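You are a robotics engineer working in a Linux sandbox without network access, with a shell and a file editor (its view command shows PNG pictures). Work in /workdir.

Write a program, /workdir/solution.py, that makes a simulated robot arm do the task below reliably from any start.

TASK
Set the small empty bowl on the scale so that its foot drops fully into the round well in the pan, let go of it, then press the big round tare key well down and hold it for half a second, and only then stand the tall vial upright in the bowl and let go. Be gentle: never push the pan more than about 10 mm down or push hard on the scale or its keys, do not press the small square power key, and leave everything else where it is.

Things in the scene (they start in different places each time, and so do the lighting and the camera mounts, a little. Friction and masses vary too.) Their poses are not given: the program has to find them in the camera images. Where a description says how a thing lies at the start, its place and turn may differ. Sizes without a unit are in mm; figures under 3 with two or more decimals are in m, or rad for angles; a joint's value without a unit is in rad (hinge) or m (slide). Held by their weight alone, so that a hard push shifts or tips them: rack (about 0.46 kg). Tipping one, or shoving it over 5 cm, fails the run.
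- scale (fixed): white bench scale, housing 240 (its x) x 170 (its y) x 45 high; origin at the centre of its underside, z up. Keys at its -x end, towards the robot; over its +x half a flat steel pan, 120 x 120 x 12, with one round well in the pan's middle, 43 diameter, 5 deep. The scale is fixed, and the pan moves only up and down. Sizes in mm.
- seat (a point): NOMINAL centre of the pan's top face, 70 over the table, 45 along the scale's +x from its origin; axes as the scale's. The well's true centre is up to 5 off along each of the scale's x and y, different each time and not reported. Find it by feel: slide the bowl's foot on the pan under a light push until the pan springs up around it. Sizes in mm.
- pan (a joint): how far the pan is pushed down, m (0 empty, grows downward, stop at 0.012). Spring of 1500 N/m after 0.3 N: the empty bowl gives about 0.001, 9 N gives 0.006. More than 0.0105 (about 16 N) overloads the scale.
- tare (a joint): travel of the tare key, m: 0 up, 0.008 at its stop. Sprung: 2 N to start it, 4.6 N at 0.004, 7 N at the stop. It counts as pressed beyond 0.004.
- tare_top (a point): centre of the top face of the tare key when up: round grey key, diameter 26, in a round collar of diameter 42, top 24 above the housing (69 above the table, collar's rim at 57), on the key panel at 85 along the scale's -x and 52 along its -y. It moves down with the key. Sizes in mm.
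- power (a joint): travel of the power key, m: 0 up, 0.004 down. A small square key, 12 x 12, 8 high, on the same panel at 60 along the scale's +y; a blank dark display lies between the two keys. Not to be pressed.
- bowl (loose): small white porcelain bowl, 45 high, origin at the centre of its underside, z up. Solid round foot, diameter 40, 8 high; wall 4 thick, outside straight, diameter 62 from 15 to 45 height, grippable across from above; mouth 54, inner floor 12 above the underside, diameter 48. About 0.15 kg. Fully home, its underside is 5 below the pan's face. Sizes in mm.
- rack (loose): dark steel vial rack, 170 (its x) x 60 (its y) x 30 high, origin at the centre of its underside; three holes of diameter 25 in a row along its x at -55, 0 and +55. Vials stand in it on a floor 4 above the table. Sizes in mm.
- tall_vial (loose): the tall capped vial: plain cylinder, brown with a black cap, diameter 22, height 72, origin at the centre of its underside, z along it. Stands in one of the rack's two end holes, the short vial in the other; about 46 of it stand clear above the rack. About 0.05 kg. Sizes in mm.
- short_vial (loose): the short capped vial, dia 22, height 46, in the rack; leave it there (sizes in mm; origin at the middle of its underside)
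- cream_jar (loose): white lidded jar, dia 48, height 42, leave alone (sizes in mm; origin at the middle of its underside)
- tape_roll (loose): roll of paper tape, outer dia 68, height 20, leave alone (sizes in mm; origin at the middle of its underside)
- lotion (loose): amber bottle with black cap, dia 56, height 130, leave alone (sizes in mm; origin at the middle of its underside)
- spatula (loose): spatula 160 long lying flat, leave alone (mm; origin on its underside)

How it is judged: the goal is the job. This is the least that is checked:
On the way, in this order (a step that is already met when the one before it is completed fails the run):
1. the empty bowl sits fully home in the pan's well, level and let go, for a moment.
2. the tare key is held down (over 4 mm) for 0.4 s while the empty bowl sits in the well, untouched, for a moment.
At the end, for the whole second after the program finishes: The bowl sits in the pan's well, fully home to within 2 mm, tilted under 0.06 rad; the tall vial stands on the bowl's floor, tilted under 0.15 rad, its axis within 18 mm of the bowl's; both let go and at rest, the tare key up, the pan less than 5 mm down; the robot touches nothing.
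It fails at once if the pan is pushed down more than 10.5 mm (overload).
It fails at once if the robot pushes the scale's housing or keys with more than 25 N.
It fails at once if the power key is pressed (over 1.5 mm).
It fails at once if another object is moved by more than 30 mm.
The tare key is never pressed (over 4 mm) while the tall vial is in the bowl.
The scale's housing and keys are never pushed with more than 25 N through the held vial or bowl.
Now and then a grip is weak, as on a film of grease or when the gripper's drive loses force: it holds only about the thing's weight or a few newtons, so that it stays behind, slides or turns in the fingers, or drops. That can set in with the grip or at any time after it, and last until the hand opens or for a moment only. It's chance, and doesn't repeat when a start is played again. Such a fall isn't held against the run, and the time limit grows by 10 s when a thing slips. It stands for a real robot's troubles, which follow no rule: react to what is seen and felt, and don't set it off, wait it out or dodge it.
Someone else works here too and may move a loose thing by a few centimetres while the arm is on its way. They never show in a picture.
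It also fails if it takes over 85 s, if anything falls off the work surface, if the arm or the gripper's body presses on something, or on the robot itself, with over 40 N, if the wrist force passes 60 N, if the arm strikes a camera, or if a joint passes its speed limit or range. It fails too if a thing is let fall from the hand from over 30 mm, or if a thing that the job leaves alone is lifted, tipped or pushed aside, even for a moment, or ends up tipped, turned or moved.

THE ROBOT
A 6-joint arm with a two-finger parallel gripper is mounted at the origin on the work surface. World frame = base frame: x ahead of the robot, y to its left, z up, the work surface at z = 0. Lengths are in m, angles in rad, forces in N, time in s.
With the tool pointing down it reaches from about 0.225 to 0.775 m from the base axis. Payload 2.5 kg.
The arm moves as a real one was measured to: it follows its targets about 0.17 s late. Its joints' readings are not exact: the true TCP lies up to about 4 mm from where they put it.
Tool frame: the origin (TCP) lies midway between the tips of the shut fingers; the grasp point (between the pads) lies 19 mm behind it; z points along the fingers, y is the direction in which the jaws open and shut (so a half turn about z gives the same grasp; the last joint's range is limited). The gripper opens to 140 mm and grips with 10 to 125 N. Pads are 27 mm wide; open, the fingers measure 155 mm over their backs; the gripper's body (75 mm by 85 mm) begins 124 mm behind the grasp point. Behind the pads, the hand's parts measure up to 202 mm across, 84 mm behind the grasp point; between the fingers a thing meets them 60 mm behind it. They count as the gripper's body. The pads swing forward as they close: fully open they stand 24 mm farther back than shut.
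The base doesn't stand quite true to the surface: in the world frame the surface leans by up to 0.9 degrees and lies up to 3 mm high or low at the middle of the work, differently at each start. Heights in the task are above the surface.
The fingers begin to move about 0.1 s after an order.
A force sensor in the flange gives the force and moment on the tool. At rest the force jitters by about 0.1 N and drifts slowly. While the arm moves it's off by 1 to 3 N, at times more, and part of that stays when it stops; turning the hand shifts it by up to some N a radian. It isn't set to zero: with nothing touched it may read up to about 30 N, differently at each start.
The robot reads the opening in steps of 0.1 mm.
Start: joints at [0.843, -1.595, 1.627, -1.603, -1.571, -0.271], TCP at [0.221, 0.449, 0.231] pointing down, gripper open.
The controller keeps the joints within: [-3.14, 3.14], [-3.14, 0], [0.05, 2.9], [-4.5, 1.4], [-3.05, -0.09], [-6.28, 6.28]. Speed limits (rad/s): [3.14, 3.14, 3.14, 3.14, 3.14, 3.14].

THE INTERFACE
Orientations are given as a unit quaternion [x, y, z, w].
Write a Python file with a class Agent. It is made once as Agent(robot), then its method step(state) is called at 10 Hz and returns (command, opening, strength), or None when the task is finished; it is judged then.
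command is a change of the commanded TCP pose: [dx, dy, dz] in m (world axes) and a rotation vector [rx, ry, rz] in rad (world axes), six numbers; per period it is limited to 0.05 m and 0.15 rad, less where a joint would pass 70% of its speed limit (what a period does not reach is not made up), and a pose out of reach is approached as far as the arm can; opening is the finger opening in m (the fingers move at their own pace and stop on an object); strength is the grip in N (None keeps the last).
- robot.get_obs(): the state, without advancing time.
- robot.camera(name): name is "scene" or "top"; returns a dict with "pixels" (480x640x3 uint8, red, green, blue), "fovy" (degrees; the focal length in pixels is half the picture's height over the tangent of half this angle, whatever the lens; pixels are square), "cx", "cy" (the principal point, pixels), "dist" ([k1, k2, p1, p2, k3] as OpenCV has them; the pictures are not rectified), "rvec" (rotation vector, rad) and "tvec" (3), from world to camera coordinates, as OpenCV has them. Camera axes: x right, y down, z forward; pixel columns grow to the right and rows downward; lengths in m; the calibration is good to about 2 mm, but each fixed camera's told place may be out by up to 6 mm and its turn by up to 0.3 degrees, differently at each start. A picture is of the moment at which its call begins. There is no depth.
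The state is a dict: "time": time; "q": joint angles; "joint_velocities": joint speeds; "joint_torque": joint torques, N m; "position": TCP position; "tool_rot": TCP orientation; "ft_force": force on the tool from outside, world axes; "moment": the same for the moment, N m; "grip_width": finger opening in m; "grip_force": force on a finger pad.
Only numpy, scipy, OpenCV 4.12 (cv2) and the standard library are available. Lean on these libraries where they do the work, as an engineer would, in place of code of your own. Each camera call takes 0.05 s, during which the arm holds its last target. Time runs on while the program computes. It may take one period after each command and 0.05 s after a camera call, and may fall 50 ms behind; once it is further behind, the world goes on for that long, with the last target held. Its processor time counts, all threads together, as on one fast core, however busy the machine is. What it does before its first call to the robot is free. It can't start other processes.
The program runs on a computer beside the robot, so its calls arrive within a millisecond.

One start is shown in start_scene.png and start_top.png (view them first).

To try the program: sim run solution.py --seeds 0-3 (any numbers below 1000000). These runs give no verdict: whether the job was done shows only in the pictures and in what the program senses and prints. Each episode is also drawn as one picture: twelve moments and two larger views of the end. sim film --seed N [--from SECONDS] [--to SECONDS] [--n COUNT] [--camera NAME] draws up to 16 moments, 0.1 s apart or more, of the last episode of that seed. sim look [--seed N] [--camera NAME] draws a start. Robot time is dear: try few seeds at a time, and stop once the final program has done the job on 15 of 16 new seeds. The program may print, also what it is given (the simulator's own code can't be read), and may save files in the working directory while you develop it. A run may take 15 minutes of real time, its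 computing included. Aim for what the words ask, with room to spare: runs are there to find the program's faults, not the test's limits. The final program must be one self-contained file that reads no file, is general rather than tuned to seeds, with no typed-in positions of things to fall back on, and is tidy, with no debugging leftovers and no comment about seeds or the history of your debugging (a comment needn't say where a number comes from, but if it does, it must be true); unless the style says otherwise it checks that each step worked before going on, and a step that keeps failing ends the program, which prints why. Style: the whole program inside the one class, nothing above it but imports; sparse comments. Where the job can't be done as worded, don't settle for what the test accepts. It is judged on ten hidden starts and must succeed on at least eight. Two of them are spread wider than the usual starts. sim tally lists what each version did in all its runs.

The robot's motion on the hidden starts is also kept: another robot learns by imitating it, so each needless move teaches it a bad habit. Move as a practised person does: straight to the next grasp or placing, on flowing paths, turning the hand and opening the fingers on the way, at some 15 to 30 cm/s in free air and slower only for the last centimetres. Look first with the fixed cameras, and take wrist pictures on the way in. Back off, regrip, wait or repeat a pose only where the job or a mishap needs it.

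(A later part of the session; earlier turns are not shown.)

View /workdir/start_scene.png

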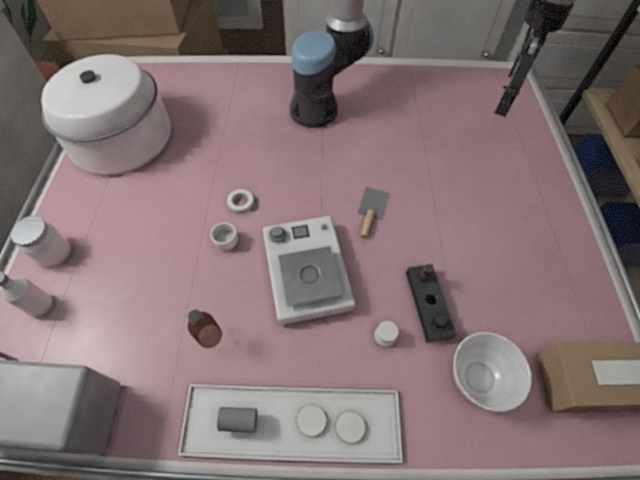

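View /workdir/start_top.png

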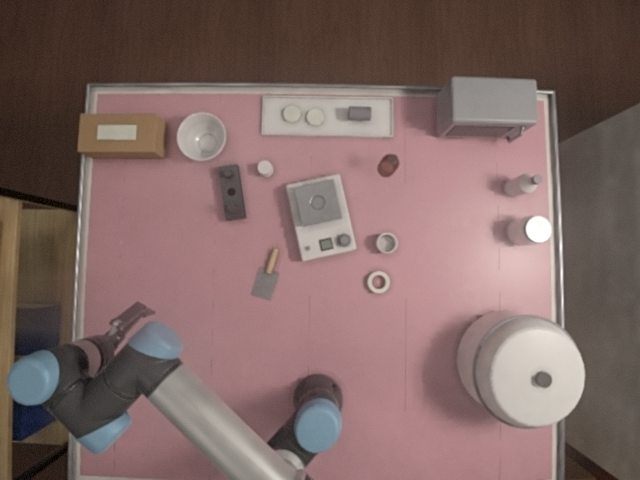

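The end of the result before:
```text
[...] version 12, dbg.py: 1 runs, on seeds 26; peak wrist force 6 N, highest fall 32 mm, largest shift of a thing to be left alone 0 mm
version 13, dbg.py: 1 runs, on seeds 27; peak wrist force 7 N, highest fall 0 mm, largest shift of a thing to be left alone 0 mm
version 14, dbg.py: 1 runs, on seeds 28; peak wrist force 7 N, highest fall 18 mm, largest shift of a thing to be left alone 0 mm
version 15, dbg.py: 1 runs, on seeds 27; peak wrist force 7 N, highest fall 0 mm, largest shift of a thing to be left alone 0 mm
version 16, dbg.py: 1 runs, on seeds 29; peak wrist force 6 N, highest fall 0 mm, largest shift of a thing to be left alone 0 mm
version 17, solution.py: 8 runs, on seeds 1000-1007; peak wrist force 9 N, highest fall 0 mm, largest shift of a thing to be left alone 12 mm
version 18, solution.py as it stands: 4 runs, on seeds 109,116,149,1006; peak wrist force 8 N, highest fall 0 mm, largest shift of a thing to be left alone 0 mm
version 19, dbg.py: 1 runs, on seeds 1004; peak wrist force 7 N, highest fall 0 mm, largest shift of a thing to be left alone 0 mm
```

```bash
cd /workdir && sed -n 315,640p solution.py
```

```bash
cd /workdir && md5sum solution.py && sim run solution.py --seeds 2000-2007
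```

```text
        """The height of the surface at a point."""
        for centre, yaw, size, height in ((self.well, self.scale[2], (0.06, 0.06), self.PAN),
                                          (self.scale[:2], self.scale[2], (0.12, 0.085), 0.045),
                                          (self.rack[:2], self.rack[2], (0.085, 0.03), 0.03)):
            if (np.abs((point[:2] - centre) @ self.turn(yaw)) < size).all():
                return height
        return 0.0

    def pick_fallen_vial(self):
        """Grip the vial near its cap; returns a turn of the hand that stands it up."""
        pose, level, tilt = self.vial
        lying, flat = Rotation.from_euler("yz", [tilt, pose[2]]), tilt > 1.5
        foot = np.r_[pose[:2] - self.bias, self.ground + level + 0.011 * np.sin(tilt)]
        room, point, rot = self.roomiest(self.cap_grasps(foot, pose[2], tilt), 0.04, self.obstacles(level=level))
        if room < 0.003 and flat:
            yield from self.draw_clear(foot + lying.apply([0, 0, 0.036]), pose[2], level)
            raise self.Mishap("it lay awkwardly and has been laid down again")
        if room < -0.005:
            raise self.Failure("there is no room to pick up the vial")
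        yield from self.reach_down(point, rot, 0.04, flat)
        yield from self.grip(self.VIAL)
        self.load = rot.inv().apply(lying.apply(self.circle(0.011, 0, 8)) + foot - point)
        if not tilt:
            return self.facing(self.well)
        stand, outward = np.r_[self.well - self.scale_bias, self.FLOOR + 0.05], np.arctan2(self.well[1], self.well[0])
        turns = [Rotation.from_euler("z", outward + a) * lying.inv() * rot for a in (-0.9, -0.45, 0.45, 0.9)]
        body = self.hand_solids(self.VIAL)[-1]
        clear = [r for r in turns if self.clearance(stand + r.apply(body), self.clutter) > 0.03]
        return min(clear or turns, key=lambda r: (r * rot.inv()).magnitude())

    def cap_grasps(self, foot, yaw, tilt):
        """Grasps across the vial's upper end, the hand leaning the vial's way."""
        if not tilt:
            return [(foot + [0, 0, self.VIAL_GRIP], self.facing(foot))]
        axis = Rotation.from_euler("yz", [tilt, yaw]).apply([0, 0, 1])
        return [(foot + along * axis, Rotation.from_euler("xyz", [np.pi, lean, yaw]))
                for lean in ((0.6, 0.45) if tilt > 1.5 else (0.5, 0.0)) for along in (0.05, 0.057)]

    def draw_clear(self, middle, yaw, level):
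        """Take a lying vial by its ends and lay it down where and how it can be taken by the cap."""
        obstacles = self.obstacles(level=level)
        obstacles = obstacles[np.linalg.norm(obstacles[:, :2] - middle[:2], axis=1) < 0.28]
        side, rot = np.r_[self.turn(yaw)[:, 1], 0], Rotation.from_euler("xz", [np.pi, yaw + np.pi / 2])
        grasps = [(middle + d * side, rot) for d in (0, -0.004, 0.004, -0.008, 0.008)]
        room, point, rot = self.roomiest(grasps, 0.09, obstacles)
        if room < -0.002:
            raise self.Failure("there is no room to pick up the vial")
        options = []
        for shift in np.vstack([self.circle(r, 0, 8) for r in (0.03, 0.07, 0.12)]):
            for angle in (0, np.pi / 2, -np.pi / 2):
                foot = middle + shift - np.r_[0.036 * self.turn(yaw + angle)[:, 0], 0]
                laid = (point + shift, Rotation.from_euler("z", angle) * rot)
                free = min(self.roomiest(self.cap_grasps(foot, yaw + angle, np.pi / 2)[:1], 0.04, obstacles)[0],
                           self.roomiest([laid], 0.09, obstacles)[0],
                           self.clearance((middle + shift)[None], obstacles) - 0.011)
                if free > 0.008 and self.level((middle + shift)[:2] + self.bias) == level:
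                    options.append((min(free, 0.025) - 0.05 * np.linalg.norm(shift) - 0.002 * abs(angle), shift, laid[1]))
        if not options:
            raise self.Failure("there is no room to lay the vial down")
        _, shift, laid = max(options, key=lambda o: o[0])
        yield from self.reach_down(point, rot, 0.09, True)
        yield from self.grip(0.072)
        self.load = self.circle(0.011, 0.0, 8)
        down = self.target + shift
        yield from self.travel(down + [0, 0, 0.002], laid, down[2] + 0.02, down[2] + 0.02)
        yield from self.wait(3)
        yield from self.release(0.09)

    def roomiest(self, grasps, opening, obstacles):
        """Of the grasps within reach, the first with the most room for the hand: room, TCP and turn."""
        options = [(-1.0, None, None)]
        for point, rot in grasps:
            rot = min(rot, rot * Rotation.from_euler("z", np.pi), key=lambda r: (r * self.rot.inv()).magnitude())
            if 0.24 < np.linalg.norm((point + rot.apply([0, 0, -0.3]))[:2]) < 0.79:
                options.append((self.clearance(point + rot.apply(self.hand_points(opening)), obstacles), point, rot))
        return max(options, key=lambda o: min(o[0], 0.012))

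    def reach_down(self, point, rot, opening, to_surface):
        """Come down on a grasp; for a lying thing, feel for the surface and stay just above it."""
        tip = rot.apply(self.hand_points(opening))[:, 2].min()
        goal = np.r_[point[:2], point[2] - tip - 0.001] if to_surface else point
        yield from self.travel(goal, rot, 0, point[2] + 0.06, opening=opening)
        yield from self.wait(4)
        if np.linalg.norm(self.position - self.target) > 0.005:
            raise self.Failure("the vial is out of reach")
        if to_surface:
            yield from self.touch(goal[2] - 0.022, 0.009)
            self.target[2] = self.position[2] + 0.0035
            yield from self.wait(3)

    # ---- skills

    def pick(self, kind, z, top, width):
        def spot():
            pose = getattr(self, kind)
            return self.place(pose, self.tall_end if kind == "rack" else 0, 0) - self.bias

        def watch():
            if self.position[2] > top + 0.012:
                view = self.look("scene")
                if np.linalg.norm(self.position[:2] - spot()) > 0.025:
                    self.calibrate(view)
                if kind == "rack" or not self.bowl_level:
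                    self.track(view, kind)
            return spot()

        opening, arrived = width + self.MARGIN, False
        self.biases = []
        while not arrived:
            goal = np.r_[spot(), z]
            leave = self.target[2] + 0.02 if self.target[2] < top + 0.02 else 0
            arrived = yield from self.travel(goal, self.free_turn(goal, opening, kind), leave, top + 0.025,
                                             opening=opening, watch=watch, skip=kind)
        yield from self.wait(2)
        yield from self.grip(width)
        self.load = self.circle(width / 2, self.VIAL_GRIP if kind == "rack" else self.BOWL_GRIP, 8)

    def grip(self, width):
        # Ordered only a little narrower than the thing, the fingers do not snap shut if it slips out.
        self.opening = width - 0.011
        for _ in range(6):
            yield
            if self.state["grip_width"] < width + 0.003 and self.state["grip_force"] > 5:
                break
        if not -0.007 < self.state["grip_width"] - width < 0.004:
            raise self.Mishap("the fingers missed it")
        self.held, self.gripped_at = width, self.position
        self.say(f"gripped at {1000 * self.state['grip_width']:.1f} mm")

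    def check_grip(self):
        if self.held and self.state["grip_width"] < self.held - 0.008:
            self.held, self.raised = None, np.linalg.norm(self.position - self.gripped_at)
            raise self.Mishap(f"it slipped out of the fingers {1000 * self.raised:.0f} mm from where it was gripped")

    def release(self, opening):
        self.held, self.opening = None, opening
        yield from self.wait(2)

    def creep(self, steps):
        for _ in range(steps):
            if self.wrenches[-1][2] > self.wrenches[-3][2] + 3:
                return
            self.target[2] -= 0.1 * self.CREEP
            yield

    def touch(self, lowest, speed=CREEP):
        """Creep down until something pushes back; returns the force reading in free air."""
        free = [w for w in self.wrenches if w[2] < self.wrenches[0][2] + 2.5]
        while True:
            zero = np.mean(free[-10:], axis=0)
            before, now = (self.wrenches[i][2] - zero[2] for i in (-2, -1))
            if now > 2.2 or min(before, now) > 1.3:
                self.contact = self.position[2] + 0.1 * speed * (before > 1.3)
                return zero
            if self.position[2] < lowest + 0.0005:
                raise self.Mishap("nothing was felt where it should be")
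            if max(before, now) < 1.0:
                free.append(self.wrenches[-2])
            self.target[2] = max(self.target[2] - 0.1 * speed, lowest)
            yield
            self.check_grip()

    def lean(self, zero, push):
        """Push the sprung pan with the given force, giving way sideways; returns the height of first contact."""
        heights = []
        while len(heights) < 35:
            force = self.wrenches[-1] - zero
            heights.append(self.position[2] + force[2] / self.SPRING)
            if len(heights) > 2 and abs(force[2] - push) < 1.0 and abs(self.target[2] - self.position[2]) < 0.001:
                return np.mean(heights[-2:])
            if self.position[2] < self.PAN + self.BOWL_GRIP - 0.022:
                break
            self.target[2] = heights[-1] - push / self.SPRING - 0.0003 - 0.0012 * (force[2] < 1.0)
            if np.linalg.norm(force[:2]) > 2.0:
                self.target[:2] += self.limit(0.00008 * force[:2], 0.0004)
            yield
            self.check_grip()
        raise self.Mishap("the pan does not push back as it should")

    def stand_back(self):
        if self.held or self.state["grip_force"] > 2:
            yield from self.release(self.state["grip_width"] + 0.02)
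        radius = np.linalg.norm(self.target[:2])
        if self.target[2] < 0.195:
            back = self.target[:2] * max(radius - 0.07, 0.32) / radius
            yield from self.travel(np.r_[back, 0.2], self.rot, min(self.target[2] + 0.045, 0.2), 0.2)
        yield from self.wait(1)

    @staticmethod
    def wait(steps):
        for _ in range(steps):
            yield

    # ---- paths

    def travel(self, goal, rot, leave, enter, opening=None, watch=None, end=0.0, skip=None):
        """Rise to `leave`, arch over what is in the way, and come straight down from `enter`.

        Returns False, still moving, if the watched goal has jumped and needs a new path.
        """
        opening = self.opening if opening is None else opening
        start_rot, spin = self.rot, (rot * self.rot.inv()).as_rotvec()
        path = self.plan(goal, spin, leave, enter, opening, skip)
        run = self.arc_length(path)
        bend = np.linalg.norm(np.diff(np.diff(path, axis=0) / np.diff(run)[:, None], axis=0), axis=1)
        bend[np.minimum(np.diff(run)[1:], np.diff(run)[:-1]) < 2e-4] = 0
        most = np.r_[self.SPEED, np.sqrt(1.2 * (run[2:] - run[:-2]) / 2 / (bend + 1e-6)), end].clip(0.08, self.SPEED)
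        most[1:-1] = np.minimum(most[1:-1], (run[-2] - run[1]) / (np.linalg.norm(spin) + 1e-6)).clip(0.03)
        s, speed, last = 0.0, np.linalg.norm(self.velocity), self.state["time"] - 0.1
        shift, wanted = np.zeros(2), np.zeros(2)
        while s < run[-1]:
            dt, last = min(self.state["time"] - last, 0.15), self.state["time"]
            if watch and s > 0 and run[-1] - s < 0.3:
                wanted = watch() - goal[:2]
                if np.linalg.norm(wanted - shift) > 0.012:
                    return False
            shift += self.limit(wanted - shift, 0.004)
            ahead = np.sqrt(most ** 2 + 2 * 0.5 * np.abs(run - s))[1:-1].min()
            speed = min(speed + 0.7 * dt, self.SPEED, ahead, np.sqrt(end ** 2 + 2 * 0.25 * (run[-1] - s)))
            s = min(s + speed * dt, run[-1])
            point = np.array([np.interp(s, run, c) for c in path.T]) + np.r_[shift, 0]
            self.velocity, self.target = (point - self.target) / dt, point
            self.rot = Rotation.from_rotvec(spin * self.ease((s - run[1]) / (run[-2] - run[1]))) * start_rot
            if s > run[1] and self.position[2] > min(leave - 0.012, path[1, 2]):
                self.opening = opening
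            yield
            self.check_grip()
        self.velocity, self.opening = np.zeros(3), opening
        return True

    def plan(self, goal, spin, leave, enter, opening, skip):
        a = np.r_[self.target[:2], max(leave, self.target[2] + 1e-4)]
        b = np.r_[goal[:2], max(enter, goal[2] + 1e-4)]
        span = np.linalg.norm(b - a)
        t = np.linspace(0, 1, 41)[:, None]
        hand = self.hand_points(max(opening, self.state["grip_width"]) if not self.held else self.held)
        obstacles = self.obstacles(skip)
        obstacles = obstacles[cdist(obstacles[:, :2], (a + t * (b - a))[:, :2]).min(1) < 0.15]
        top = b[2] + min(0.04, span / 4) * (enter > goal[2])
        for _ in range(10):
            if self.velocity.any() and leave < self.target[2]:
                first = a + self.velocity * min(0.25, span / 3 / np.linalg.norm(self.velocity))
            elif leave > self.target[2] or top > a[2]:
                first = np.r_[a[:2], max(top, a[2] + min(0.03, span / 4) * (enter > goal[2]))]
            else:
                first = a + np.r_[(b - a)[:2] / 3, 0]
            arch = BPoly(np.array([a, first, np.r_[b[:2], top], b])[:, None], [0, 1])(t[:, 0])
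            run = self.arc_length(arch)
            rots = Rotation.from_rotvec(self.ease(run / run[-1])[:, None] * spin) * self.rot
            gaps = np.array([self.clearance(arch[i] + rots[i].apply(hand), obstacles) for i in range(0, len(arch), 2)])
            low = np.flatnonzero(gaps < np.minimum(0.022, np.r_[[gaps[0]] * 3, [1] * 15, [gaps[-1]] * 3] - 0.002))
            if not len(low):
                break
            a[2] += 0.012 * (low[0] < 6 and not self.velocity.any())
            b[2] += 0.012 * (low[-1] > 14)
            top += 0.014
        return np.vstack([self.target, arch, goal])

    def free_turn(self, goal, opening, skip):
        """The hand's turn nearest to facing the scene camera that leaves the fingers room."""
        hand, obstacles = self.hand_points(opening), self.obstacles(skip)
        obstacles = obstacles[np.linalg.norm(obstacles[:, :2] - goal[:2], axis=1) < 0.18]
        turns = np.radians(np.arange(-90, 91, 10))
        rots = [self.facing(goal, a) for a in turns]
        room = np.array([self.clearance(goal + r.apply(hand), obstacles) for r in rots])
        return rots[np.argmax(np.minimum(room, 0.02) - 0.004 * np.abs(turns))]

    def facing(self, point, extra=0.0):
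        """Pointing down, with the jaws across the scene camera's line of sight."""
        x, y = self.eye[:2] - point[:2]
        return Rotation.from_euler("xz", [np.pi, np.arctan2(y, x) + extra])

    def obstacles(self, skip=None, level=0.0):
        """What rises above a level, as upright cylinders: rows of x, y, radius, height."""
        def discs(pose, xs, ys, radius, height):
            return [[*(self.place(pose, x, y) - self.bias), radius, height] for x in xs for y in ys]

        pan = np.r_[self.well, self.scale[2]]
        found = discs(self.scale, np.linspace(-0.11, 0.11, 23), np.linspace(-0.075, 0.075, 15), 0.011, 0.045)
        found += discs(pan, np.linspace(-0.05, 0.05, 9), np.linspace(-0.05, 0.05, 9), 0.011, self.PAN)
        found += discs(self.rack, np.linspace(-0.075, 0.075, 16), [-0.02, 0, 0.02], 0.011, 0.03)
        found += discs(self.rack, [-self.tall_end], [0], 0.011, 0.05)
        if skip != "key":
            found += discs(self.scale, [-0.085], [-0.052], 0.021, self.KEY)
        if self.seated and level != self.FLOOR:
            found += discs(pan, [0], [0], 0.031, 0.11)
        if skip != "rack" and self.held != self.VIAL and self.vial is None:
            found += discs(self.rack, [self.tall_end], [0], 0.011, 0.076)
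        found = np.vstack([found, self.clutter])
        return found[found[:, 3] > level]

    @staticmethod
    def clearance(points, obstacles):
        if not len(obstacles):
            return 1.0
        side = cdist(points[:, :2], obstacles[:, :2]) - obstacles[:, 2]
        above = points[:, 2:] - obstacles[:, 3]
        return np.where(above > 0, np.hypot(side.clip(0), above), side).min()

    def hand_solids(self, opening):
        """Two pads, two linkages and the body, each as the corners of a convex solid in the tool frame."""
        half, back = opening / 2, 0.024 * (opening / 0.14) ** 2.4
        pads = [self.box(0.0135, 0.00375, -back - 0.065, -back) + [0, s * (half + 0.00375), 0] for s in (-1, 1)]
        outline = ((half, back + 0.07), (half + 0.027, back + 0.066), (half + 0.031, back + 0.079),
                   (0.065, 0.165), (0.008, 0.16))
        links = [np.array([[x, s * y, -z] for x in (-0.017, 0.017) for y, z in outline]) for s in (-1, 1)]
        return pads + links + [np.vstack([self.circle(0.038, -0.155, n=10), self.circle(0.05, -0.38, n=10)])]

    def hand_points(self, opening):
        solids = self.hand_solids(opening)
        points = [p[1::2] for p in solids[:2]] + [p[[1, 3, 6, 8]] for p in solids[2:4]] + [solids[4][:10:2]]
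        if self.held:
            points.append(self.load)
        return np.vstack(points)

    # ---- finding things

    def survey(self):
        views = [self.look("top"), self.look("scene")]
        self.start_view, self.eye = views[1], views[1]["eye"]
        maps = [self.rectify(v, self.MAP_CENTRE, self.MAP_HALF, 0.035, 0.004) for v in views]
        red = [m["red"] / np.median(m["red"]) for m in maps]
        dark = [np.clip((np.median(m["light"]) - m["light"]) / 0.4, 0, 1) for m in maps]
        greys = [np.clip(1.5 - 2 * r, 0, 1) for r in red]
        top, grey = maps[0], greys[0]
```

```text
5e2f3a09f9bc3eabc653c2efa74a0271  solution.py
seed 2000: ran (20.32 s, 0.28 s of it while the program computed)
  peaks (forces smoothed over 0.04 s; joint_speed as a share of its limit): {'wrist_N': 8.8, 'joint_speed': 0.33}; upsets: ['bowl was moved 18 mm at 1.2 s']
  printed:
      1.2 s  the bowl has moved by 18 mm
      3.0 s  gripped at 61.4 mm
      7.6 s  the foot dropped 4.8 mm into the well
      9.3 s  bowl let go 0.3 mm from the well's centre, match 0.62
     11.2 s  tare key held at least 5.8 mm down with 6.1 N
     13.5 s  gripped at 20.4 mm
     19.0 s  vial in the bowl: match 0.61 upright, 0.48 leaning
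     19.0 s  done
seed 2001: ran (21.29 s, 0.29 s of it while the program computed)
  peaks (forces smoothed over 0.04 s; joint_speed as a share of its limit): {'wrist_N': 7.0, 'joint_speed': 0.37}
  printed:
      3.1 s  gripped at 60.8 mm
      7.2 s  the foot dropped 4.5 mm into the well
      8.9 s  bowl let go 0.4 mm from the well's centre, match 0.51
     11.3 s  tare key held at least 5.8 mm down with 6.5 N
     14.1 s  gripped at 20.5 mm
     19.9 s  vial in the bowl: match 0.63 upright, 0.59 leaning
     19.9 s  done
seed 2002: ran (20.23 s, 0.28 s of it while the program computed)
  peaks (forces smoothed over 0.04 s; joint_speed as a share of its limit): {'wrist_N': 7.43, 'joint_speed': 0.33}
  printed:
      3.1 s  gripped at 60.1 mm
      7.3 s  the foot dropped 4.7 mm into the well
      9.0 s  bowl let go 0.5 mm from the well's centre, match 0.51
     11.0 s  tare key held at least 5.9 mm down with 6.0 N
     13.7 s  gripped at 20.2 mm
     18.9 s  vial in the bowl: match 0.81 upright, 0.62 leaning
     18.9 s  done
seed 2003: ran (21.11 s, 0.31 s of it while the program computed)
  peaks (forces smoothed over 0.04 s; joint_speed as a share of its limit): {'wrist_N': 6.3, 'joint_speed': 0.37}
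  printed:
      3.2 s  gripped at 59.5 mm
      8.3 s  the foot dropped 4.8 mm into the well
     10.1 s  bowl let go 0.4 mm from the well's centre, match 0.60
     12.2 s  tare key held at least 5.7 mm down with 5.5 N
     14.7 s  gripped at 20.4 mm
     19.8 s  vial in the bowl: match 0.60 upright, 0.47 leaning
     19.8 s  done
seed 2004: ran (24.2 s, 0.3 s of it while the program computed)
  peaks (forces smoothed over 0.04 s; joint_speed as a share of its limit): {'wrist_N': 6.39, 'joint_speed': 0.33}; upsets: ['bowl was moved 35 mm at 2.5 s']
  printed:
      2.5 s  the bowl has moved by 35 mm
      4.2 s  gripped at 61.3 mm
      4.7 s  seating the bowl: it slipped out of the fingers 54 mm from where it was gripped
      6.3 s  gripped at 59.4 mm
     10.8 s  the foot dropped 5.1 mm into the well
     12.6 s  bowl let go 0.7 mm from the well's centre, match 0.54
     14.5 s  tare key held at least 5.8 mm down with 6.6 N
     17.6 s  gripped at 20.4 mm
     22.9 s  vial in the bowl: match 0.37 upright, 0.29 leaning
     22.9 s  done
seed 2005: ran (19.99 s, 0.29 s of it while the program computed)
  peaks (forces smoothed over 0.04 s; joint_speed as a share of its limit): {'wrist_N': 6.68, 'joint_speed': 0.36}; upsets: ['bowl was moved 27 mm at 1.7 s']
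  printed:
      1.8 s  the bowl has moved by 27 mm
      3.3 s  gripped at 60.3 mm
      8.0 s  the foot dropped 4.4 mm into the well
      9.7 s  bowl let go 1.3 mm from the well's centre, match 0.66
     11.8 s  tare key held at least 5.7 mm down with 6.1 N
     14.0 s  gripped at 20.1 mm
     18.6 s  vial in the bowl: match 0.47 upright, 0.43 leaning
     18.6 s  done
seed 2006: ran (22.77 s, 0.28 s of it while the program computed)
  peaks (forces smoothed over 0.04 s; joint_speed as a share of its limit): {'wrist_N': 6.6, 'joint_speed': 0.34}; upsets: ['bowl was moved 24 mm at 2.9 s']
  printed:
      3.0 s  the bowl has moved by 24 mm
      4.6 s  gripped at 61.2 mm
      9.6 s  the foot dropped 5.0 mm into the well
     11.3 s  bowl let go 1.1 mm from the well's centre, match 0.58
     13.6 s  tare key held at least 5.7 mm down with 5.8 N
     16.4 s  gripped at 20.2 mm
     21.4 s  vial in the bowl: match 0.48 upright, 0.40 leaning
     21.4 s  done
seed 2007: ran (22.05 s, 0.3 s of it while the program computed)
  peaks (forces smoothed over 0.04 s; joint_speed as a share of its limit): {'wrist_N': 6.73, 'joint_speed': 0.35}; upsets: ['bowl was moved 34 mm at 3.0 s']
  printed:
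      3.1 s  the bowl has moved by 34 mm
      4.9 s  gripped at 60.0 mm
      9.5 s  the foot dropped 4.8 mm into the well
     11.2 s  bowl let go 1.0 mm from the well's centre, match 0.44
     13.3 s  tare key held at least 5.9 mm down with 7.2 N
     16.0 s  gripped at 20.4 mm
     20.7 s  vial in the bowl: match 0.71 upright, 0.58 leaning
     20.7 s  done
seed 2000 drawn, picture: /workdir/pics/film_135_2000.png
seed 2001 drawn, picture: /workdir/pics/film_135_2001.png
seed 2002 drawn, picture: /workdir/pics/film_135_2002.png
seed 2003 drawn, picture: /workdir/pics/film_135_2003.png
seed 2004 drawn, picture: /workdir/pics/film_135_2004.png
seed 2005 drawn, picture: /workdir/pics/film_135_2005.png
seed 2006 drawn, picture: /workdir/pics/film_135_2006.png
seed 2007 drawn, picture: /workdir/pics/film_135_2007.png
8 run
```

View /workdir/pics/film_135_2004.png

View /workdir/pics/film_135_2001.png

```bash
cd /workdir && python3 -c "
import cv2;print(cv2.imread('pics/film_135_2000.png').shape)"; sim tally | tail -3
```

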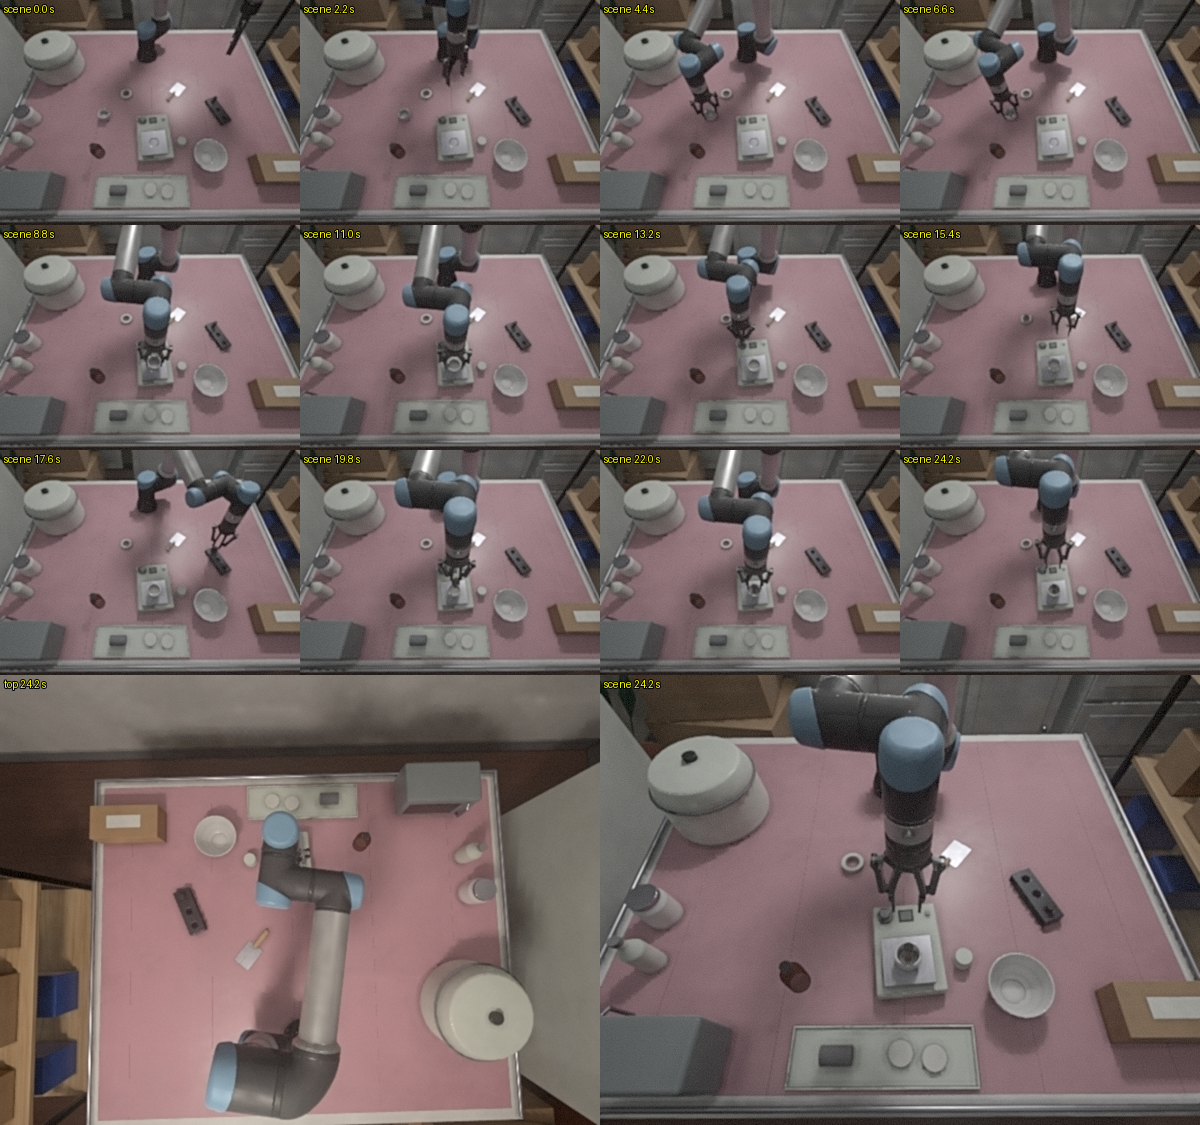

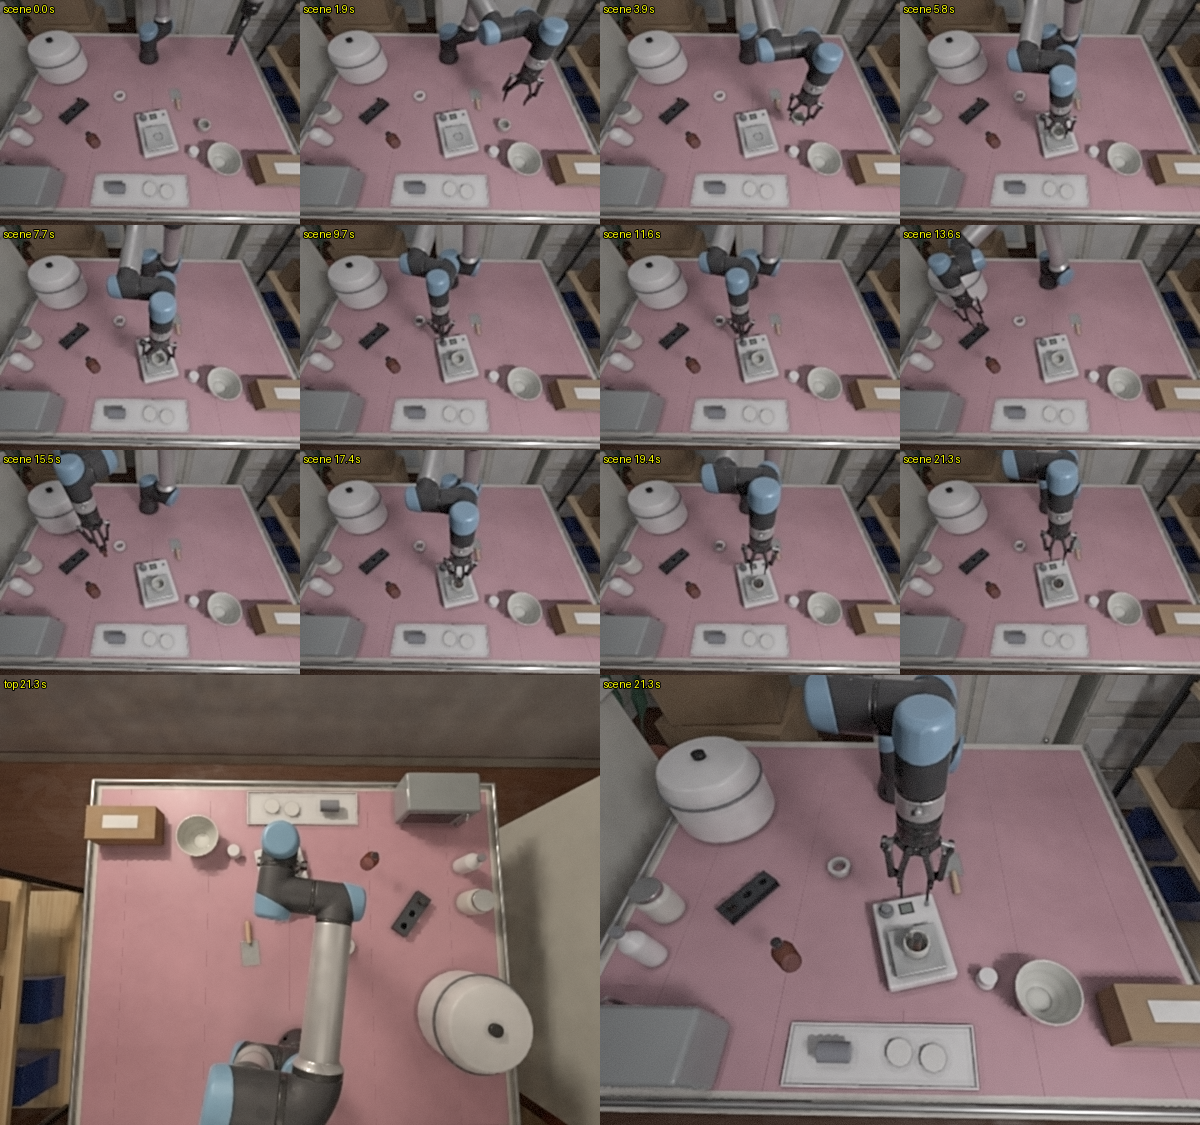

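```text
(1125, 1200, 3)
version 17, solution.py: 8 runs, on seeds 1000-1007; peak wrist force 9 N, highest fall 0 mm, largest shift of a thing to be left alone 12 mm
version 18, solution.py as it stands: 12 runs, on seeds 109,116,149,1006,2000-2007; peak wrist force 9 N, highest fall 0 mm, largest shift of a thing to be left alone 0 mm
version 19, dbg.py: 1 runs, on seeds 1004; peak wrist force 7 N, highest fall 0 mm, largest shift of a thing to be left alone 0 mm
```

```bash
cd /workdir && sim run solution.py --seeds 2008-2015; sim tally | tail -3
```

```text
seed 2008: ran (20.86 s, 0.31 s of it while the program computed)
  peaks (forces smoothed over 0.04 s; joint_speed as a share of its limit): {'wrist_N': 7.87, 'joint_speed': 0.34}
  printed:
      4.4 s  gripped at 60.8 mm
      8.8 s  the foot dropped 5.1 mm into the well
     10.5 s  bowl let go 0.4 mm from the well's centre, match 0.63
     12.6 s  tare key held at least 5.9 mm down with 6.5 N
     14.9 s  gripped at 20.2 mm
     19.5 s  vial in the bowl: match 0.60 upright, 0.45 leaning
     19.5 s  done
seed 2009: ran (19.82 s, 0.28 s of it while the program computed)
  peaks (forces smoothed over 0.04 s; joint_speed as a share of its limit): {'wrist_N': 8.18, 'joint_speed': 0.31}; upsets: ['bowl was moved 31 mm at 1.2 s']
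  printed:
      1.3 s  the bowl has moved by 31 mm
      2.9 s  gripped at 61.5 mm
      7.6 s  the foot dropped 4.5 mm into the well
      9.3 s  bowl let go 0.6 mm from the well's centre, match 0.63
     11.5 s  tare key held at least 5.9 mm down with 6.2 N
     13.8 s  gripped at 20.1 mm
     18.5 s  vial in the bowl: match 0.68 upright, 0.60 leaning
     18.5 s  done
seed 2010: ran (20.17 s, 0.33 s of it while the program computed)
  peaks (forces smoothed over 0.04 s; joint_speed as a share of its limit): {'wrist_N': 6.73, 'joint_speed': 0.34}
  printed:
      3.2 s  gripped at 59.8 mm
      8.2 s  the foot dropped 4.9 mm into the well
      9.9 s  bowl let go 1.2 mm from the well's centre, match 0.49
     12.3 s  tare key held at least 5.8 mm down with 5.9 N
     14.3 s  gripped at 20.2 mm
     18.8 s  vial in the bowl: match 0.49 upright, 0.41 leaning
     18.8 s  done
seed 2011: ran (19.67 s, 0.32 s of it while the program computed)
  peaks (forces smoothed over 0.04 s; joint_speed as a share of its limit): {'wrist_N': 6.63, 'joint_speed': 0.33}; upsets: ['bowl was moved 30 mm at 1.5 s']
  printed:
      1.6 s  the bowl has moved by 30 mm
      3.1 s  gripped at 61.0 mm
      7.8 s  the foot dropped 4.3 mm into the well
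      9.5 s  bowl let go 2.9 mm from the well's centre, match 0.25
     11.6 s  tare key held at least 5.9 mm down with 5.6 N
     13.8 s  gripped at 20.2 mm
     18.3 s  vial in the bowl: match 0.62 upright, 0.50 leaning
     18.3 s  done
seed 2012: ran (20.11 s, 0.26 s of it while the program computed)
  peaks (forces smoothed over 0.04 s; joint_speed as a share of its limit): {'wrist_N': 7.09, 'joint_speed': 0.33}
  printed:
      3.0 s  gripped at 60.9 mm
      8.3 s  the foot dropped 5.0 mm into the well
     10.1 s  bowl let go 2.0 mm from the well's centre, match 0.43
     12.1 s  tare key held at least 5.8 mm down with 6.0 N
     14.2 s  gripped at 20.4 mm
     18.8 s  vial in the bowl: match 0.59 upright, 0.54 leaning
     18.8 s  done
seed 2013: ran (20.75 s, 0.3 s of it while the program computed)
  peaks (forces smoothed over 0.04 s; joint_speed as a share of its limit): {'wrist_N': 7.62, 'joint_speed': 0.41}; upsets: ['bowl was moved 24 mm at 1.4 s']
  printed:
      1.5 s  the bowl has moved by 24 mm
      3.1 s  gripped at 61.2 mm
      7.5 s  the foot dropped 4.4 mm into the well
      9.2 s  bowl let go 0.0 mm from the well's centre, match 0.59
     11.2 s  tare key held at least 5.8 mm down with 6.1 N
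     13.9 s  gripped at 20.4 mm
     19.4 s  vial in the bowl: match 0.65 upright, 0.55 leaning
     19.4 s  done
seed 2014: ran (22.87 s, 0.28 s of it while the program computed)
  peaks (forces smoothed over 0.04 s; joint_speed as a share of its limit): {'wrist_N': 7.0, 'joint_speed': 0.34}; upsets: ['bowl was moved 28 mm at 2.8 s']
  printed:
      2.9 s  the bowl has moved by 27 mm
      4.5 s  gripped at 61.4 mm
      9.4 s  the foot dropped 4.5 mm into the well
     11.2 s  bowl let go 0.4 mm from the well's centre, match 0.61
     13.4 s  tare key held at least 5.8 mm down with 6.2 N
     16.3 s  gripped at 20.5 mm
     21.5 s  vial in the bowl: match 0.78 upright, 0.65 leaning
     21.5 s  done
seed 2015: ran (29.09 s, 0.29 s of it while the program computed)
  peaks (forces smoothed over 0.04 s; joint_speed as a share of its limit): {'wrist_N': 7.74, 'joint_speed': 0.32}; upsets: ['bowl was moved 31 mm at 3.2 s']
  printed:
      3.2 s  the bowl has moved by 31 mm
      5.0 s  gripped at 61.2 mm
      5.7 s  seating the bowl: it slipped out of the fingers 97 mm from where it was gripped
      9.0 s  gripped at 60.0 mm
     15.7 s  the foot is caught between the well's walls
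     17.4 s  bowl let go 0.8 mm from the well's centre, match 0.22
     19.6 s  tare key held at least 5.8 mm down with 5.8 N
     22.8 s  gripped at 19.9 mm
     27.7 s  vial in the bowl: match 0.52 upright, 0.43 leaning
     27.7 s  done
seed 2008 drawn, picture: /workdir/pics/film_143_2008.png
seed 2009 drawn, picture: /workdir/pics/film_143_2009.png
seed 2010 drawn, picture: /workdir/pics/film_143_2010.png
seed 2011 drawn, picture: /workdir/pics/film_143_2011.png
seed 2012 drawn, picture: /workdir/pics/film_143_2012.png
seed 2013 drawn, picture: /workdir/pics/film_143_2013.png
seed 2014 drawn, picture: /workdir/pics/film_143_2014.png
seed 2015 drawn, picture: /workdir/pics/film_143_2015.png
8 run
version 17, solution.py: 8 runs, on seeds 1000-1007; peak wrist force 9 N, highest fall 0 mm, largest shift of a thing to be left alone 12 mm
version 18, solution.py as it stands: 20 runs, on seeds 109,116,149,1006,2000-2015; peak wrist force 9 N, highest fall 19 mm, largest shift of a thing to be left alone 0 mm
version 19, dbg.py: 1 runs, on seeds 1004; peak wrist force 7 N, highest fall 0 mm, largest shift of a thing to be left alone 0 mm
```

```bash
cd /workdir && python3 - <<'P'
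import cv2,glob,numpy as np
tiles=[]
for s in range(2000,2016):
    im=cv2.imread(sorted(glob.glob(f'pics/film_*_{s}.png'))[-1])[675:,600:]
    c=im[190:340,225:385]
    c=cv2.resize(c,None,fx=2.4,fy=2.4,interpolation=cv2.INTER_CUBIC)
    c=np.clip(c*1.35,0,255).astype(np.uint8)
    cv2.putText(c,str(s),(4,18),0,0.6,(0,255,255),2);tiles.append(c)
cv2.imwrite('pics/ends.png',np.vstack([np.hstack(tiles[i:i+4]) for i in range(0,16,4)]))
P
sim film --seed 2015 --from 4.8 --to 17 --n 16
```

View /workdir/pics/ends.png

```text
picture: /workdir/pics/part_2_2015.png
```

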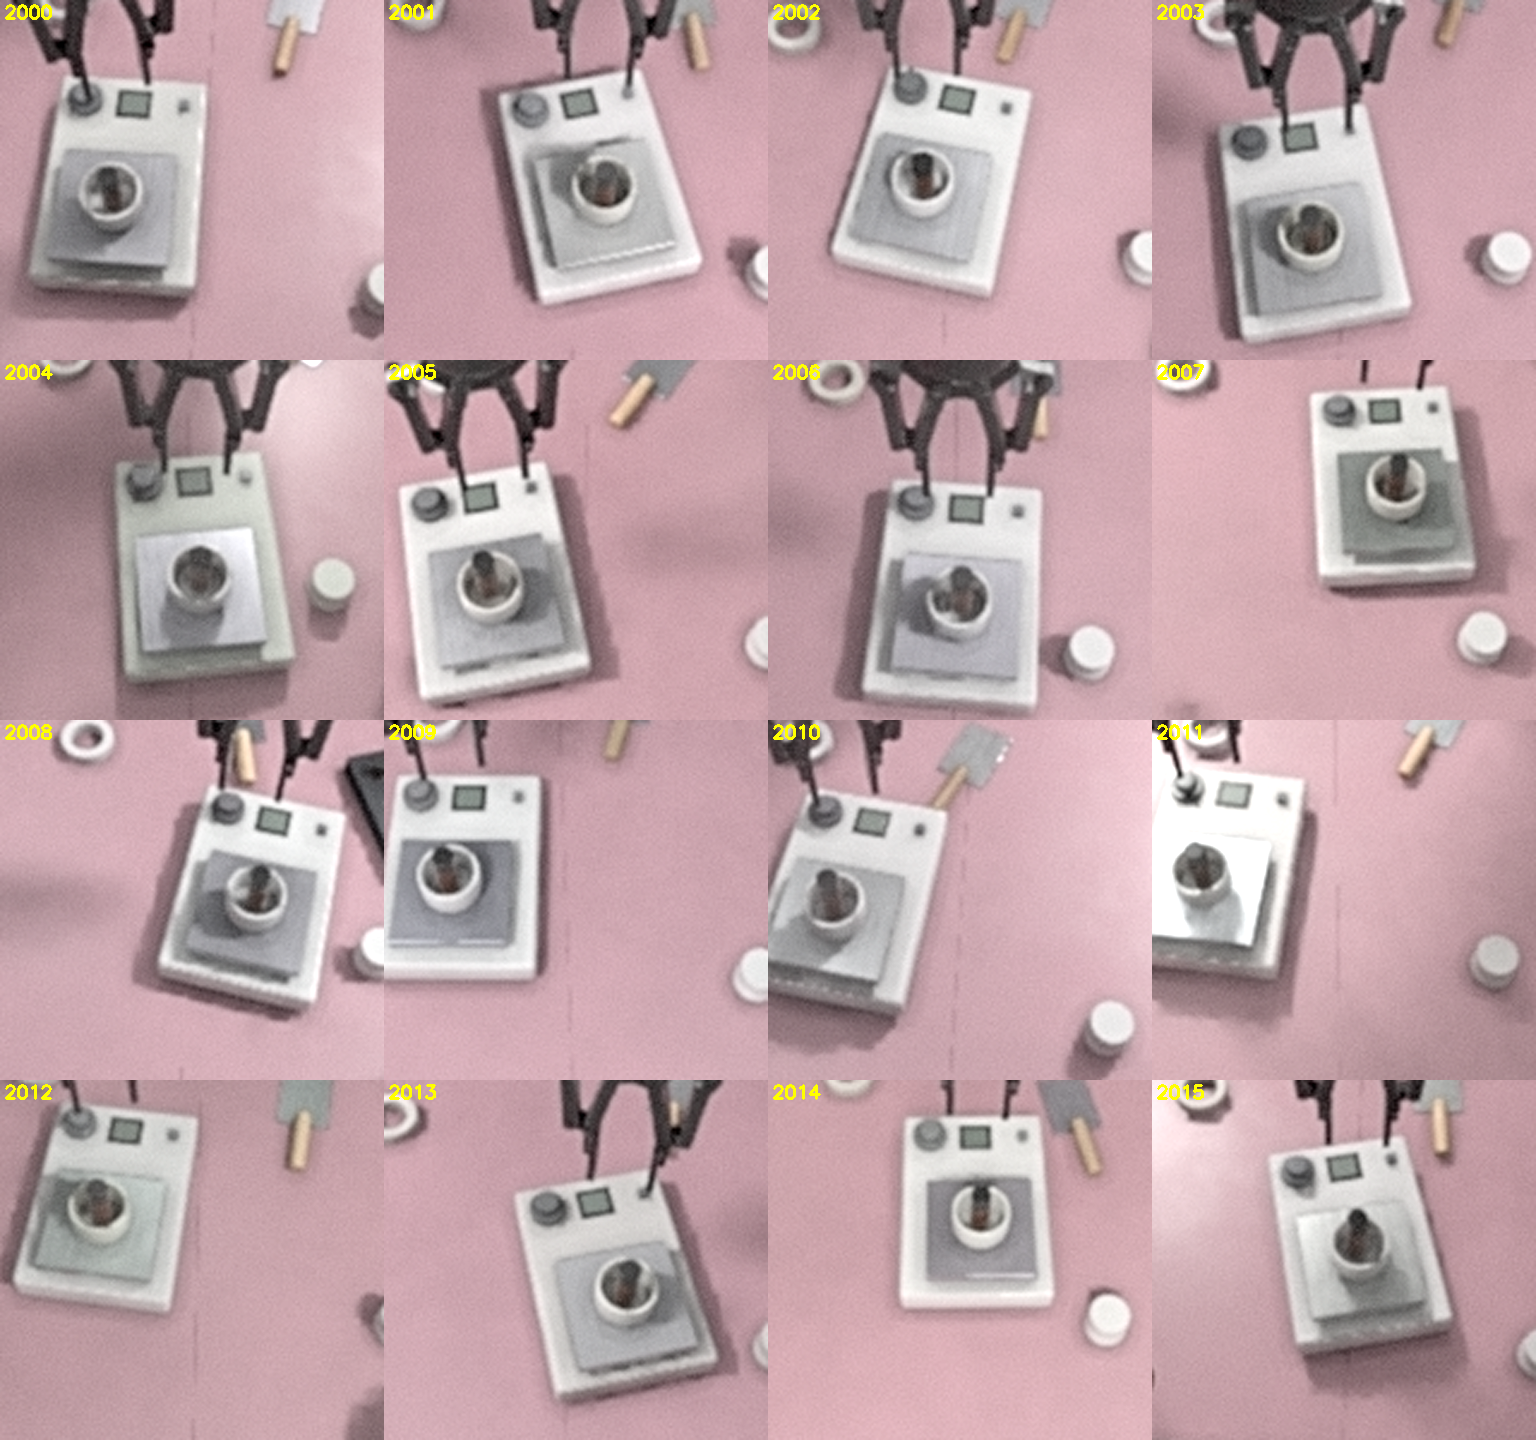

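View /workdir/pics/part_2_2015.png

```bash
cd /workdir && md5sum solution.py && grep -nE "open\(|seed|pickle|imwrite|debug" solution.py; grep -c "" solution.py; grep -nE "^[a-zA-Z]" solution.py
```

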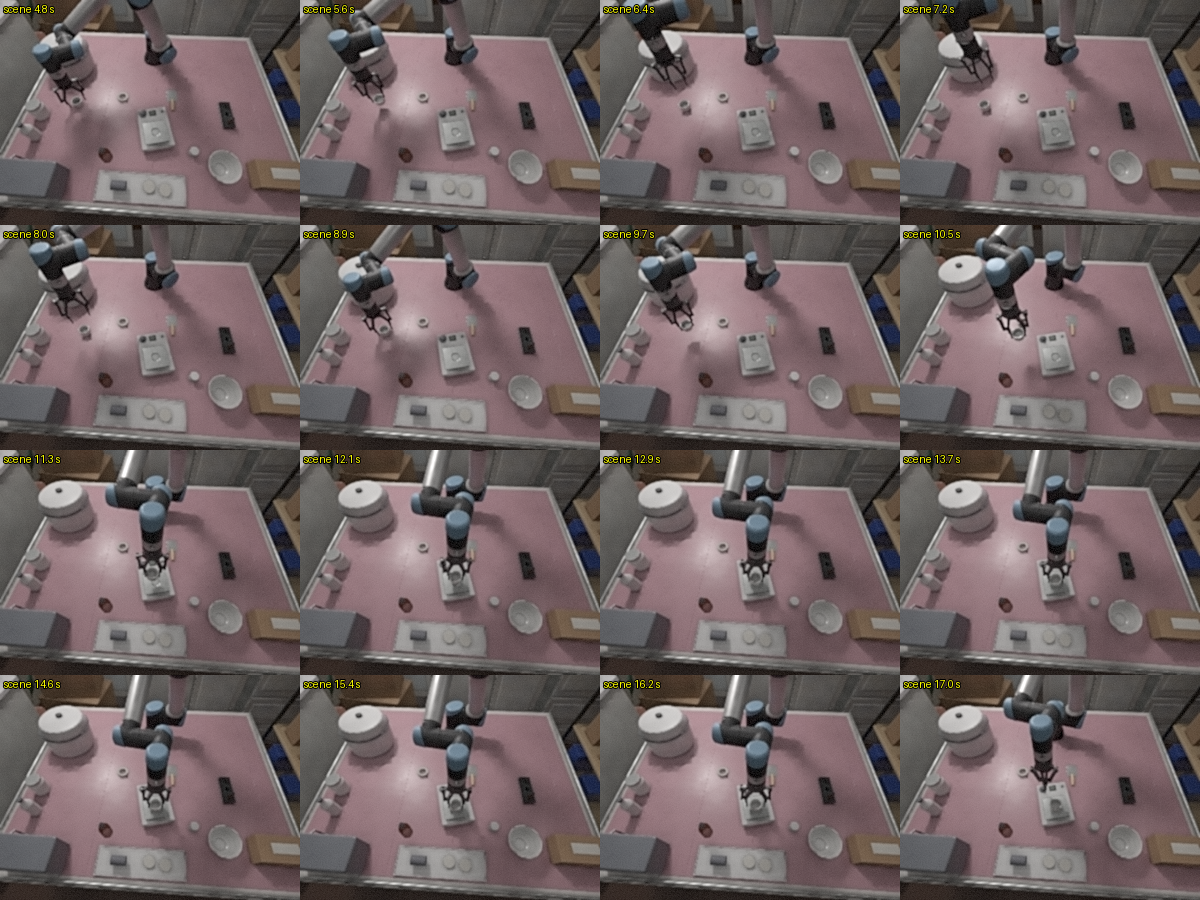

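```text
5e2f3a09f9bc3eabc653c2efa74a0271  solution.py
896
1:from collections import deque
3:import cv2
4:import numpy as np
5:from scipy.interpolate import BPoly
6:from scipy.spatial.distance import cdist
7:from scipy.spatial.transform import Rotation
10:class Agent:
```

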